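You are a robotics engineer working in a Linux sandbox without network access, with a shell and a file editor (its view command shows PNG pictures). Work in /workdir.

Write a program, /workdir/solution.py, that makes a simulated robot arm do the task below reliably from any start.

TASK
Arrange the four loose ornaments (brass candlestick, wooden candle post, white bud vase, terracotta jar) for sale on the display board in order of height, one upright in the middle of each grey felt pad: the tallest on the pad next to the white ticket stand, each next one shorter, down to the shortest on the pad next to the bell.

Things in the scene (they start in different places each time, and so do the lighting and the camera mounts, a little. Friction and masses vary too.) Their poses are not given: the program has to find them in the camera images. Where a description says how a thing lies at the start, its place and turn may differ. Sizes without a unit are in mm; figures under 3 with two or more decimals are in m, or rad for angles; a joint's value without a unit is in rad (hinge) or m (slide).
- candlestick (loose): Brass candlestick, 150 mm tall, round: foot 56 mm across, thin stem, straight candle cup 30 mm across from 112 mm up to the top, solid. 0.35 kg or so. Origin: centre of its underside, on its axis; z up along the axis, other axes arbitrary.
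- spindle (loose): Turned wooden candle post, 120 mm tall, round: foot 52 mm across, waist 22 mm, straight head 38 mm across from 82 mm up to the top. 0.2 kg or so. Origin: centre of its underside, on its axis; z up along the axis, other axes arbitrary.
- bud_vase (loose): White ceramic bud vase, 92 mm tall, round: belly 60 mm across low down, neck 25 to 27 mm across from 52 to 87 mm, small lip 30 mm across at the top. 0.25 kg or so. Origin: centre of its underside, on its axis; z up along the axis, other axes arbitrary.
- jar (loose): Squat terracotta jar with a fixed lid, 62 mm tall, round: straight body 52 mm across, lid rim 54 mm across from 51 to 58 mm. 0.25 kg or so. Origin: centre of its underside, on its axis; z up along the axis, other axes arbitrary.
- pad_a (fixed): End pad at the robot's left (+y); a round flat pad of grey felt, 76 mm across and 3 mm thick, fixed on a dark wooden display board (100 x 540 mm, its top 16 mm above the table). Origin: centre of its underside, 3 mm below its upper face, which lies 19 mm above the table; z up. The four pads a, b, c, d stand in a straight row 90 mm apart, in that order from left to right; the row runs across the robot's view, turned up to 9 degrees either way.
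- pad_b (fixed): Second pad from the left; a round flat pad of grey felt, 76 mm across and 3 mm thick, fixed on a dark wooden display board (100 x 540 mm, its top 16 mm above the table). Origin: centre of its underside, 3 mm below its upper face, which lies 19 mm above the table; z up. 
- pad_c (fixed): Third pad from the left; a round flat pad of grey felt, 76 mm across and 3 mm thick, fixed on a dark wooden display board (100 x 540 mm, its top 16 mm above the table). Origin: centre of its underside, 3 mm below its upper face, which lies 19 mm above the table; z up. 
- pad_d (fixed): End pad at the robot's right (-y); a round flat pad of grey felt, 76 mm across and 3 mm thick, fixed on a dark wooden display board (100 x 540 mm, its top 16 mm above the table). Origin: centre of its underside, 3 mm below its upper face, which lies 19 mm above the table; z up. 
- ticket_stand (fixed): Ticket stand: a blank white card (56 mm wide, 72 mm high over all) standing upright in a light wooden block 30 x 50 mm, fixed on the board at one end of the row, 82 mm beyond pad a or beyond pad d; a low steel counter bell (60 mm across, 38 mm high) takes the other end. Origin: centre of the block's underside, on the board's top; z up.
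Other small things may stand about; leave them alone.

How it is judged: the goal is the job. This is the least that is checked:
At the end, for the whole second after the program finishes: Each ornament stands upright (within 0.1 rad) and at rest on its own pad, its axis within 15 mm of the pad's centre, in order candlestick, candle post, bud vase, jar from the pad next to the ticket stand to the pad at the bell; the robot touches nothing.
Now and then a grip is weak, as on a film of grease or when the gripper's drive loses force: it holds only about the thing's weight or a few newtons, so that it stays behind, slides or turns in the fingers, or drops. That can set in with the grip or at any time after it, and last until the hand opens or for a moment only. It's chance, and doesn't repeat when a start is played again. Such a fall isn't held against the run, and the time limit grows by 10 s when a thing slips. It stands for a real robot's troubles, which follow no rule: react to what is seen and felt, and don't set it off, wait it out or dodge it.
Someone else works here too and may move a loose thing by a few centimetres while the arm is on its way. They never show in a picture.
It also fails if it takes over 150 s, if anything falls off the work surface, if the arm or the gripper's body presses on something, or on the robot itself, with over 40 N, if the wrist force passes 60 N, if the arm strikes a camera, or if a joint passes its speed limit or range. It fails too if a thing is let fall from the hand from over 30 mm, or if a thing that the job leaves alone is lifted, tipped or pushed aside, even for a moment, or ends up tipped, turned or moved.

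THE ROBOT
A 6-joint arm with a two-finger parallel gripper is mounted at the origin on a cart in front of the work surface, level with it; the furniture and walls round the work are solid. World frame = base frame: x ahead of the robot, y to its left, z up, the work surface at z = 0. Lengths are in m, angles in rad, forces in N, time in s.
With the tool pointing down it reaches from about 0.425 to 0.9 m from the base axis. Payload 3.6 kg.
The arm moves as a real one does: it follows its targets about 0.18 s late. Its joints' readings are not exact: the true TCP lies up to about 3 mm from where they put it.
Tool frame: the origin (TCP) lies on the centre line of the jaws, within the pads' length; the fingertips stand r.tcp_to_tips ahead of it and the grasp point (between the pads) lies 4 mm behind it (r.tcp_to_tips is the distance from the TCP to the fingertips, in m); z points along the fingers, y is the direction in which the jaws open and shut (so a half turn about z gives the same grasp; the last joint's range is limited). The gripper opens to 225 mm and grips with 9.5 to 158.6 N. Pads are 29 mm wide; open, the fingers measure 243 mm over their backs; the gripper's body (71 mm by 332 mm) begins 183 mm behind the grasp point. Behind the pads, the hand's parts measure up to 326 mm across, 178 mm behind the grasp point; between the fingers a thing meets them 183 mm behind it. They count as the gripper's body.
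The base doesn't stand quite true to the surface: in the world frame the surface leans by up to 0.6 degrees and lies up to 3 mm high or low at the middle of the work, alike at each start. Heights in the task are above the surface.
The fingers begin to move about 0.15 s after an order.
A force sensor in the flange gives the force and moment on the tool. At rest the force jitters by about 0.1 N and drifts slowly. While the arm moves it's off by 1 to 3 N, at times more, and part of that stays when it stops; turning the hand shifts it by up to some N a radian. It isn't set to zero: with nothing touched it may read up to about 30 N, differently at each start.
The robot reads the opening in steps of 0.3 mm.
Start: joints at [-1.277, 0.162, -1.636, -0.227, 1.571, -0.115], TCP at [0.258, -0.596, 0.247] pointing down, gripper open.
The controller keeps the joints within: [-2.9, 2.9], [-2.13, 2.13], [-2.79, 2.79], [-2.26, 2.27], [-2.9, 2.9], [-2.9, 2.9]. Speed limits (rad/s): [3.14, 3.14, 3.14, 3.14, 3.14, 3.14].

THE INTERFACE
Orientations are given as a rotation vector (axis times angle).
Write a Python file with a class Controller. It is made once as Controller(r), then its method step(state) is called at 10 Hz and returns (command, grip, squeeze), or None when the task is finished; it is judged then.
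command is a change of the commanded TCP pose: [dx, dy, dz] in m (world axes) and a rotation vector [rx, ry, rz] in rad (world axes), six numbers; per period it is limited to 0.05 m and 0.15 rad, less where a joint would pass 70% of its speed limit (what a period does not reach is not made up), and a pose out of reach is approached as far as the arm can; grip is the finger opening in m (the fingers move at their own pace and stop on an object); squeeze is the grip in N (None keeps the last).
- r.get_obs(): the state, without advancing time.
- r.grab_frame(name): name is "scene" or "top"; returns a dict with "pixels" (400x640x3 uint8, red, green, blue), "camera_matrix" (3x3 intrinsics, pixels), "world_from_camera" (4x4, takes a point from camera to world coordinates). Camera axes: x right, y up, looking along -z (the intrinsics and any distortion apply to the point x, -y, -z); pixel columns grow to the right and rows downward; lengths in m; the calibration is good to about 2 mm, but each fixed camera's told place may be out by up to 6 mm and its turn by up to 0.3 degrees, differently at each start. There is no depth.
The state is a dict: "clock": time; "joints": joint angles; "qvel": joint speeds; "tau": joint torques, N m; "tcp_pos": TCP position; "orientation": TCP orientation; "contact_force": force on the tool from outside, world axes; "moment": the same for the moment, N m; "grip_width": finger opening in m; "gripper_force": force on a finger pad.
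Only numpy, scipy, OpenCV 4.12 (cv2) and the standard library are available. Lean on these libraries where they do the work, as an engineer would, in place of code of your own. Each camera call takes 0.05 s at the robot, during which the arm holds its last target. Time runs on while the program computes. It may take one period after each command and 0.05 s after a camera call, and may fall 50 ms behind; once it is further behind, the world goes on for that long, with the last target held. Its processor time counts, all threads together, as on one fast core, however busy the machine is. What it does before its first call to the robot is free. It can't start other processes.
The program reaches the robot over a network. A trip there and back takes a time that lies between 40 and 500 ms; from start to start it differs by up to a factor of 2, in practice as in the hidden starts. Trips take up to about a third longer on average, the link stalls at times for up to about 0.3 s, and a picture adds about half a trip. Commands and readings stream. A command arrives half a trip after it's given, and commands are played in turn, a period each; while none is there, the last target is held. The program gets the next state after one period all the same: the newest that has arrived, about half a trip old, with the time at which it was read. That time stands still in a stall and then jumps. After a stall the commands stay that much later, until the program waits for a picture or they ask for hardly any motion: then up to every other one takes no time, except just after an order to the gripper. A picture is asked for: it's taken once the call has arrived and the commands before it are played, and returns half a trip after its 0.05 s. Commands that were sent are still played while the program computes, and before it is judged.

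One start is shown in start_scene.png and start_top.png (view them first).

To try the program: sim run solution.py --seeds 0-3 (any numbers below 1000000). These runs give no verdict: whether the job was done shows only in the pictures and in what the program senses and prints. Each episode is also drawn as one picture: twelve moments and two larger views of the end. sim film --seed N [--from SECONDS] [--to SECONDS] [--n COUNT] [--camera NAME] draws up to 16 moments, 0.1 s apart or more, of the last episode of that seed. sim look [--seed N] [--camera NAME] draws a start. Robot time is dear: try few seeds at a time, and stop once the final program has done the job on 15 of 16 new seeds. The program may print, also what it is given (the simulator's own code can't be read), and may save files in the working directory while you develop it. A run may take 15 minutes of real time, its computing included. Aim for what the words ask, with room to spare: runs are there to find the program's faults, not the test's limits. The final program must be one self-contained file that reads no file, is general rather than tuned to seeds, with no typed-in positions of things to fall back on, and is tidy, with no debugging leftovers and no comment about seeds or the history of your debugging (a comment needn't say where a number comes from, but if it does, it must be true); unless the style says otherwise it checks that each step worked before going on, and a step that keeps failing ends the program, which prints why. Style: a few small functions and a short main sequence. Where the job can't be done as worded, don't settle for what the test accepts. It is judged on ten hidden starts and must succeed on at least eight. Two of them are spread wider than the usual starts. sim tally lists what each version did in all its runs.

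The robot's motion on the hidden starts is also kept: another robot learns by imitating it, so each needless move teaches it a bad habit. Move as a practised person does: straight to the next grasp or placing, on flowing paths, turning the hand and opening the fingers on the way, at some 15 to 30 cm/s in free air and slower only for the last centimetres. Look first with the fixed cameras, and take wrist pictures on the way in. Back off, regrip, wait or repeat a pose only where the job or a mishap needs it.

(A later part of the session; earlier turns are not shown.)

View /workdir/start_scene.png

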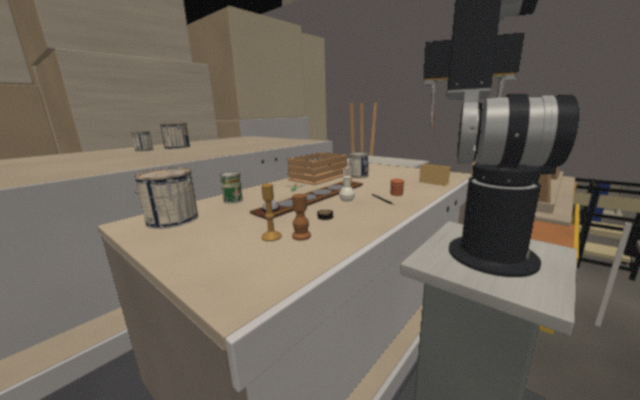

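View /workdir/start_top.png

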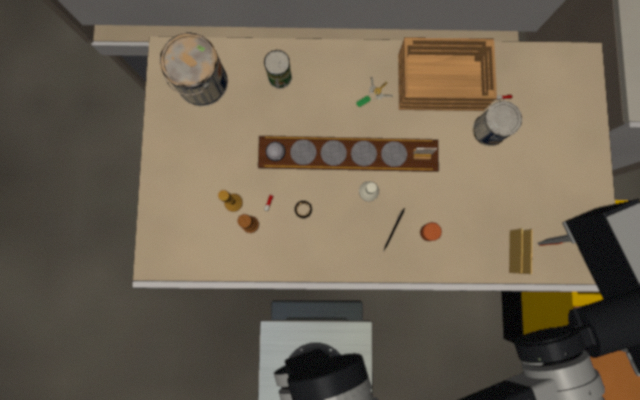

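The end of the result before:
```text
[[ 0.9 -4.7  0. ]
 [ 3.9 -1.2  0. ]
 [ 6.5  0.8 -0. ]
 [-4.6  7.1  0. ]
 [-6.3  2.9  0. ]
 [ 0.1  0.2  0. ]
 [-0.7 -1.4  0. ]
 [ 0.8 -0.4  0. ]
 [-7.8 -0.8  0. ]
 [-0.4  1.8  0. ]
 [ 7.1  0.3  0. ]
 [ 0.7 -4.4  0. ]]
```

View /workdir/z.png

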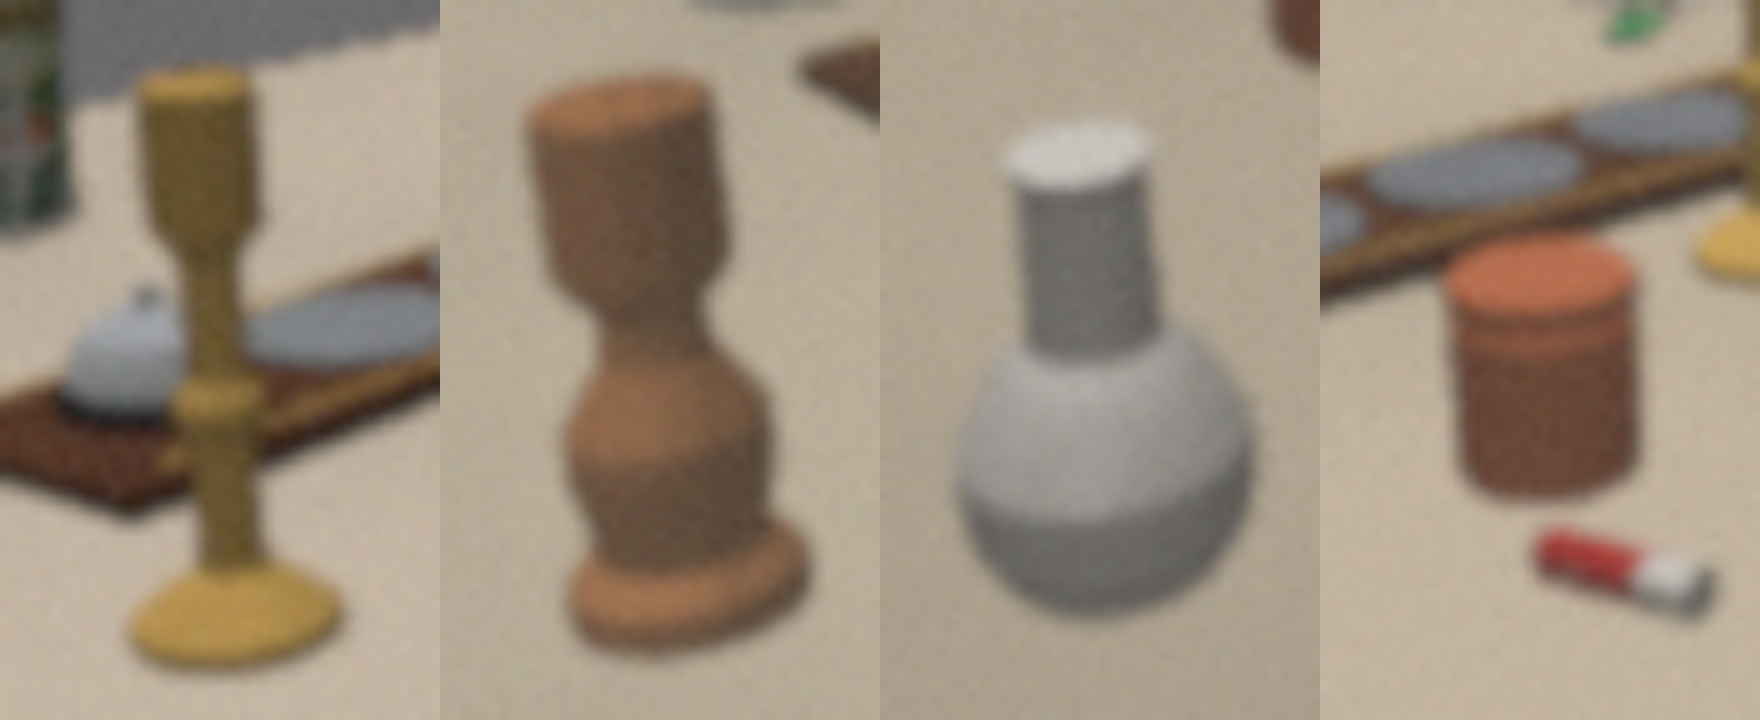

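```bash
cd /workdir; cat > probe.py <<'E'
import numpy as np, pickle
from scipy.spatial.transform import Rotation as R
def down(yaw,tilt=0): return R.from_euler('z',yaw)*R.from_euler('y',tilt)*R.from_euler('x',np.pi)
class Controller:
    def __init__(s,r): s.r=r; s.g=s.run(); s.log=[]; s.fr=[]; s.w=0.225
    def step(s,st):
        s.st=st; o=next(s.g,None); s.log.append((st,s.p.copy(),s.R.as_rotvec(),s.w))
        if o is None: pickle.dump((s.log,s.fr),open('probe.pkl','wb'))
        return o
    def go(s,p,Rn,T):
        p0,R0=s.p,s.R; rv=(Rn*R0.inv()).as_rotvec(); n=int(T*10)
        for i in range(1,n+9):
            t=min(i/n,1); u=t*t*(3-2*t)
            q=p0+(np.array(p)-p0)*u; Q=R.from_rotvec(rv*u)*R0
            c=np.r_[q-s.p,(Q*s.R.inv()).as_rotvec()]; s.p,s.R=q,Q
            yield c,s.w,20
        s.fr.append((s.r.grab_frame('top'),s.r.grab_frame('scene'),s.st))
        print(np.round(s.st['joints'],2),np.round(s.st['tcp_pos']-s.p,4),np.round(s.st['contact_force'],2))
    def run(s):
        s.p=s.st['tcp_pos']; s.R=R.from_rotvec(s.st['orientation']); print(s.R.as_matrix())
        s.w=0.08
        yield from s.go([.5,-.3,.22],down(-.9),2)
        yield from s.go([.45,0,.22],down(-.9),1.5)
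        s.w=0.03
        yield from s.go([.4,.3,.22],down(-.6),1.5)
        s.w=0.08
        yield from s.go([.63,.1,.22],down(-.6),1.5)
        yield from s.go([.55,.1,.3],down(0,.7),1.5)
        yield from s.go([.55,.1,.3],down(0,-.5),2)
        yield from s.go([.55,.1,.3],down(1.2,-.7),2)
        yield from s.go([.55,.1,.2],down(.9,0),2)
E
sim run probe.py --seeds 0; cat > pv.py <<'E'
import pickle,numpy as np,cv2
np.set_printoptions(suppress=True,linewidth=200,precision=4)
log,fr=pickle.load(open('probe.pkl','rb'))
for st,p,r,w in log[:100]: print('%.2f'%st['clock'],p,st['tcp_pos'],w,round(st['grip_width'],4),np.round(st['contact_force'],2))
ims=[np.hstack([a['pixels'],b['pixels']])[...,::-1] for a,b,_ in fr]
cv2.imwrite('z.png',np.vstack([np.hstack(ims[i:i+2]) for i in range(0,8,2)]))
E
python3 pv.py
```

View /workdir/z.png

```text
seed 0: ran (24.37 s)
  peaks (forces smoothed over 0.04 s; joint_speed as a share of its limit): {'wrist_N': 2.7, 'joint_speed': 0.48}
  printed:
    [[ 3.97540546e-01 -9.17584575e-01 -2.49022290e-04]
     [-9.17584190e-01 -3.97540609e-01  8.47259706e-04]
     [-8.76428910e-04 -1.08321170e-04 -9.99999610e-01]]
    [-0.67  0.02 -1.87 -0.32  1.57  0.23] [-0.0002  0.     -0.    ] [  4.81  13.7  -22.37]
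    [-0.17 -0.31 -2.14 -0.26  1.57  0.73] [ 0.0002 -0.0004  0.0005] [  4.67  13.23 -22.12]
    [ 0.49 -0.18 -2.05 -0.3   1.57  1.09] [-0.     -0.0004  0.0003] [  2.46  12.57 -22.15]
    [ 0.04  0.15 -1.73 -0.31  1.57  0.64] [ 0.0002 -0.0003  0.0006] [  2.44  13.12 -21.75]
    [ 0.03  0.83 -0.2   1.24  1.59  0.02] [ 0.0001 -0.0003  0.0006] [  0.1    9.63 -17.72]
    [ 0.07 -0.33 -2.41 -1.01  1.54  0.06] [ 0.0001 -0.0003  0.0005] [ -0.21   9.82 -25.2 ]
    [-0.43 -0.23 -2.08 -0.23  2.27 -1.65] [ 0.0001 -0.0003  0.0004] [ -0.5    3.13 -26.31]
    [ 0.04 -0.02 -1.97 -0.39  1.57 -0.86] [ 0.0001 -0.0003  0.0005] [ -2.27   3.24 -21.8 ]
seed 0 drawn, picture: /workdir/pics/film_13_0.png
1 run
0.00 [ 0.2601 -0.594   0.2459] [ 0.2583 -0.5962  0.2461] 0.08 0.2249 [  6.85  13.23 -22.17]
0.07 [ 0.2651 -0.5879  0.2453] [ 0.2583 -0.5962  0.246 ] 0.08 0.2249 [  6.98  13.29 -22.02]
0.16 [ 0.273  -0.5782  0.2445] [ 0.2583 -0.5962  0.246 ] 0.08 0.2249 [  6.74  13.3  -22.14]
0.27 [ 0.2834 -0.5654  0.2433] [ 0.2593 -0.5954  0.2459] 0.08 0.2194 [  5.82  11.75 -21.71]
0.37 [ 0.2961 -0.5499  0.242 ] [ 0.2631 -0.5897  0.2446] 0.08 0.2069 [  5.28  13.48 -21.72]
0.47 [ 0.3105 -0.5322  0.2404] [ 0.2702 -0.5814  0.2442] 0.08 0.1936 [  5.89  12.11 -21.87]
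0.57 [ 0.3264 -0.5127  0.2387] [ 0.2801 -0.5699  0.2437] 0.08 0.1801 [  6.05  13.48 -23.55]
0.66 [ 0.3434 -0.4919  0.2369] [ 0.291  -0.5569  0.2429] 0.08 0.1679 [  5.39  13.03 -21.54]
0.77 [ 0.3611 -0.4702  0.235 ] [ 0.3059 -0.5389  0.2415] 0.08 0.1532 [  3.74  12.08 -19.93]
0.87 [ 0.3792 -0.4481  0.233 ] [ 0.3211 -0.5204  0.24  ] 0.08 0.1396 [  5.49  11.91 -22.72]
0.97 [ 0.3972 -0.426   0.2311] [ 0.3376 -0.5004  0.2382] 0.08 0.126 [  4.29  11.85 -23.  ]
1.07 [ 0.4149 -0.4043  0.2292] [ 0.3549 -0.4793  0.2364] 0.08 0.1127 [  5.49  15.04 -21.79]
1.17 [ 0.4319 -0.3835  0.2273] [ 0.3726 -0.4575  0.2345] 0.08 0.0992 [  6.46  12.94 -22.83]
1.27 [ 0.4478 -0.364   0.2256] [ 0.3905 -0.4356  0.2325] 0.08 0.0856 [  5.03  13.63 -22.01]
1.37 [ 0.4622 -0.3463  0.2241] [ 0.4081 -0.4139  0.2306] 0.08 0.0806 [  5.21  15.79 -23.  ]
1.47 [ 0.4749 -0.3308  0.2227] [ 0.4252 -0.3929  0.2287] 0.08 0.0801 [  5.63  13.26 -22.44]
1.57 [ 0.4853 -0.318   0.2216] [ 0.4413 -0.373   0.2269] 0.08 0.0801 [  4.43  13.63 -21.9 ]
1.66 [ 0.4932 -0.3083  0.2207] [ 0.4548 -0.356   0.2258] 0.08 0.0801 [  5.95  13.58 -21.55]
1.77 [ 0.4982 -0.3021  0.2202] [ 0.4693 -0.3384  0.2259] 0.08 0.0801 [  4.93  15.56 -23.2 ]
1.86 [ 0.5  -0.3   0.22] [ 0.4797 -0.3257  0.2266] 0.08 0.0801 [  6.74  12.85 -19.98]
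1.97 [ 0.5  -0.3   0.22] [ 0.4889 -0.3135  0.2246] 0.08 0.0801 [  6.24  13.32 -22.02]
2.06 [ 0.5  -0.3   0.22] [ 0.494  -0.3062  0.2223] 0.08 0.0801 [  5.61  14.26 -22.09]
2.17 [ 0.5  -0.3   0.22] [ 0.4971 -0.3015  0.2202] 0.08 0.0801 [  4.85  14.   -22.55]
2.26 [ 0.5  -0.3   0.22] [ 0.4981 -0.2999  0.2193] 0.08 0.0801 [  4.79  13.66 -21.84]
2.37 [ 0.5  -0.3   0.22] [ 0.4985 -0.2994  0.2188] 0.08 0.0801 [  4.19  13.36 -22.23]
2.47 [ 0.5  -0.3   0.22] [ 0.4986 -0.2992  0.2185] 0.08 0.0801 [  4.49  13.31 -21.99]
2.57 [ 0.5  -0.3   0.22] [ 0.4989 -0.2994  0.2188] 0.08 0.0801 [  4.55  13.06 -21.88]
2.66 [ 0.5  -0.3   0.22] [ 0.4995 -0.2997  0.2195] 0.08 0.0801 [  4.73  13.31 -21.88]
2.77 [ 0.4994 -0.2962  0.22  ] [ 0.4998 -0.3     0.22  ] 0.08 0.0801 [  4.81  13.7  -22.37]
3.20 [ 0.4976 -0.2854  0.22  ] [ 0.5001 -0.3001  0.2204] 0.08 0.0801 [  4.61  13.2  -22.19]
3.29 [ 0.4948 -0.2688  0.22  ] [ 0.5003 -0.2999  0.2204] 0.08 0.0801 [  4.38  12.92 -22.3 ]
3.40 [ 0.4912 -0.2474  0.22  ] [ 0.5014 -0.2977  0.2207] 0.08 0.0801 [  5.57  10.07 -21.19]
3.50 [ 0.487  -0.2222  0.22  ] [ 0.5004 -0.2893  0.221 ] 0.08 0.0801 [  5.84  11.75 -22.77]
3.60 [ 0.4824 -0.1944  0.22  ] [ 0.4976 -0.2746  0.2209] 0.08 0.0801 [  4.16  11.77 -23.62]
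3.70 [ 0.4775 -0.165   0.22  ] [ 0.4943 -0.2551  0.2212] 0.08 0.0801 [  4.84  11.2  -21.63]
3.80 [ 0.4725 -0.135   0.22  ] [ 0.4914 -0.2321  0.2221] 0.08 0.0801 [  5.53  11.58 -21.28]
3.90 [ 0.4676 -0.1056  0.22  ] [ 0.4885 -0.2065  0.2234] 0.08 0.0801 [  5.66  11.43 -22.91]
4.00 [ 0.463  -0.0778  0.22  ] [ 0.4841 -0.1781  0.2235] 0.08 0.0801 [  3.51  13.63 -22.4 ]
4.10 [ 0.4588 -0.0526  0.22  ] [ 0.4794 -0.1486  0.2235] 0.08 0.0801 [  5.44  12.06 -21.96]
4.20 [ 0.4552 -0.0312  0.22  ] [ 0.4746 -0.1192  0.2235] 0.08 0.0801 [  6.01  11.95 -20.76]
4.30 [ 0.4524 -0.0146  0.22  ] [ 0.4699 -0.091   0.2234] 0.08 0.0801 [  5.18  12.99 -21.23]
4.40 [ 0.4506 -0.0038  0.22  ] [ 0.4655 -0.0651  0.2234] 0.08 0.0801 [  3.4   14.49 -21.91]
4.50 [0.45 0.   0.22] [ 0.4615 -0.0424  0.2233] 0.08 0.0801 [  4.72  14.21 -22.85]
4.60 [0.45 0.   0.22] [ 0.4583 -0.0242  0.2232] 0.08 0.0801 [  5.17  14.99 -22.03]
4.70 [0.45 0.   0.22] [ 0.4554 -0.0113  0.2229] 0.08 0.0801 [  4.24  13.8  -21.34]
4.79 [0.45 0.   0.22] [ 0.453  -0.0046  0.2219] 0.08 0.0801 [  4.17  14.22 -22.44]
4.90 [0.45 0.   0.22] [ 0.4515 -0.0017  0.2213] 0.08 0.0801 [  4.94  13.33 -22.  ]
5.00 [0.45 0.   0.22] [ 0.4509 -0.0009  0.221 ] 0.08 0.0801 [  4.82  13.16 -22.02]
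5.10 [0.45 0.   0.22] [ 0.4506 -0.0006  0.2208] 0.08 0.0801 [  4.62  13.1  -22.23]
5.20 [0.45 0.   0.22] [ 0.4504 -0.0005  0.2207] 0.08 0.0801 [  4.63  12.87 -22.18]
5.30 [0.45 0.   0.22] [ 0.4503 -0.0005  0.2206] 0.08 0.0801 [  4.92  13.08 -22.05]
5.40 [0.4494 0.0038 0.22  ] [ 0.4502 -0.0004  0.2205] 0.03 0.0801 [  4.67  13.23 -22.12]
5.83 [0.4476 0.0146 0.22  ] [ 0.4501 -0.0003  0.2205] 0.03 0.0801 [  4.81  13.01 -22.01]
5.93 [0.4448 0.0312 0.22  ] [0.45   0.0002 0.2205] 0.03 0.0801 [  5.44  12.58 -21.67]
6.03 [0.4412 0.0526 0.22  ] [0.4495 0.0037 0.2205] 0.03 0.0745 [  5.2   12.07 -21.53]
6.13 [0.437  0.0778 0.22  ] [0.4481 0.0123 0.2205] 0.03 0.062 [  4.14  11.5  -21.71]
6.23 [0.4324 0.1056 0.22  ] [0.4459 0.0265 0.2205] 0.03 0.0488 [  3.58  11.26 -21.45]
6.33 [0.4275 0.135  0.22  ] [0.4429 0.0455 0.2206] 0.03 0.0355 [  3.24  11.03 -20.46]
6.43 [0.4225 0.165  0.22  ] [0.4393 0.0687 0.2205] 0.03 0.0307 [  3.29  11.85 -22.81]
6.53 [0.4176 0.1944 0.22  ] [0.4349 0.0925 0.2206] 0.03 0.0302 [  3.31  10.48 -22.22]
6.63 [0.413  0.2222 0.22  ] [0.4273 0.1227 0.2196] 0.03 0.0299 [  4.01  12.47 -20.48]
6.73 [0.4088 0.2474 0.22  ] [0.4189 0.151  0.2167] 0.03 0.0299 [  2.11  11.67 -22.49]
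6.83 [0.4052 0.2688 0.22  ] [0.4136 0.1795 0.2164] 0.03 0.0299 [  4.28  11.92 -21.14]
6.92 [0.4024 0.2854 0.22  ] [0.4094 0.2048 0.2166] 0.03 0.0299 [  1.47  13.7  -20.33]
7.03 [0.4006 0.2962 0.22  ] [0.4046 0.2324 0.2167] 0.03 0.0299 [  3.81  12.08 -21.29]
7.13 [0.4  0.3  0.22] [0.4007 0.2546 0.2167] 0.03 0.0299 [  1.68  14.14 -20.43]
7.22 [0.4  0.3  0.22] [0.3978 0.2713 0.2168] 0.03 0.0299 [  2.52  14.31 -22.02]
7.33 [0.4  0.3  0.22] [0.3963 0.2858 0.2174] 0.03 0.0299 [  2.31  13.65 -22.49]
7.43 [0.4  0.3  0.22] [0.3973 0.2938 0.2188] 0.03 0.0299 [  2.1   14.39 -21.78]
7.53 [0.4  0.3  0.22] [0.3981 0.2971 0.2194] 0.03 0.0299 [  2.6   13.56 -21.98]
7.63 [0.4  0.3  0.22] [0.399  0.2986 0.2199] 0.03 0.0299 [  2.39  12.88 -22.12]
7.73 [0.4  0.3  0.22] [0.3994 0.2991 0.22  ] 0.03 0.0299 [  2.41  13.06 -22.01]
7.83 [0.4  0.3  0.22] [0.3997 0.2993 0.2202] 0.03 0.0299 [  2.37  12.84 -21.98]
7.93 [0.4  0.3  0.22] [0.3999 0.2995 0.2203] 0.03 0.0299 [  2.64  13.   -22.16]
8.03 [0.4029 0.2975 0.22  ] [0.4    0.2996 0.2203] 0.08 0.0299 [  2.46  12.57 -22.15]
8.47 [0.4112 0.2903 0.22  ] [0.4001 0.2997 0.2205] 0.08 0.0299 [  2.43  12.66 -21.88]
8.57 [0.4239 0.2792 0.22  ] [0.4002 0.2998 0.2205] 0.08 0.0299 [  2.27  12.49 -22.2 ]
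8.67 [0.4403 0.2649 0.22  ] [0.4017 0.2989 0.2205] 0.08 0.0346 [  0.89  13.27 -23.05]
8.78 [0.4596 0.2481 0.22  ] [0.4087 0.2929 0.2205] 0.08 0.0479 [  2.97  13.83 -22.42]
8.88 [0.481  0.2296 0.22  ] [0.4199 0.2833 0.2205] 0.08 0.0612 [  0.76  13.7  -23.68]
8.97 [0.5035 0.21   0.22  ] [0.4348 0.2705 0.2205] 0.08 0.0748 [  1.18  12.29 -20.75]
9.07 [0.5265 0.19   0.22  ] [0.4511 0.2565 0.2205] 0.08 0.0792 [  0.33  12.82 -21.51]
9.18 [0.549  0.1704 0.22  ] [0.4729 0.2378 0.2206] 0.08 0.0801 [  1.6   13.18 -22.16]
9.27 [0.5704 0.1519 0.22  ] [0.4927 0.2207 0.2206] 0.08 0.0801 [  3.18  13.05 -22.11]
9.38 [0.5897 0.1351 0.22  ] [0.517  0.1997 0.2206] 0.08 0.0801 [  1.83  12.95 -21.38]
9.47 [0.6061 0.1208 0.22  ] [0.5394 0.1802 0.2206] 0.08 0.0801 [  2.3   12.09 -20.82]
9.57 [0.6188 0.1097 0.22  ] [0.5592 0.163  0.2207] 0.08 0.0801 [  3.39  12.03 -21.87]
9.68 [0.6271 0.1025 0.22  ] [0.5814 0.1441 0.2211] 0.08 0.0801 [  3.99  11.49 -20.62]
9.77 [0.63 0.1  0.22] [0.5983 0.1301 0.2216] 0.08 0.0801 [  2.76  13.06 -21.89]
9.88 [0.63 0.1  0.22] [0.6146 0.1166 0.2223] 0.08 0.0801 [  3.09  12.48 -20.97]
9.97 [0.63 0.1  0.22] [0.6234 0.1076 0.2216] 0.08 0.0801 [  1.94  12.47 -22.38]
10.07 [0.63 0.1  0.22] [0.628  0.1027 0.2211] 0.08 0.0801 [  3.11  12.92 -22.17]
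10.18 [0.63 0.1  0.22] [0.6297 0.1008 0.2209] 0.08 0.0801 [  2.69  13.12 -21.93]
10.28 [0.63 0.1  0.22] [0.6301 0.1002 0.2208] 0.08 0.0801 [  2.2   12.68 -21.89]
10.38 [0.63 0.1  0.22] [0.6302 0.0999 0.2208] 0.08 0.0801 [  2.39  12.97 -21.87]
10.47 [0.63 0.1  0.22] [0.6302 0.0998 0.2207] 0.08 0.0801 [  2.5  13.3 -21.8]
10.57 [0.63 0.1  0.22] [0.6302 0.0997 0.2206] 0.08 0.0801 [  2.07  13.04 -21.85]
10.67 [0.629 0.1   0.221] [0.6302 0.0997 0.2206] 0.08 0.0801 [  2.44  13.12 -21.75]
11.10 [0.6261 0.1    0.2239] [0.6301 0.0996 0.2205] 0.08 0.0801 [  2.33  12.96 -21.79]
11.21 [0.6217 0.1    0.2283] [0.6299 0.0995 0.2206] 0.08 0.0801 [  1.95  13.69 -22.51]
```

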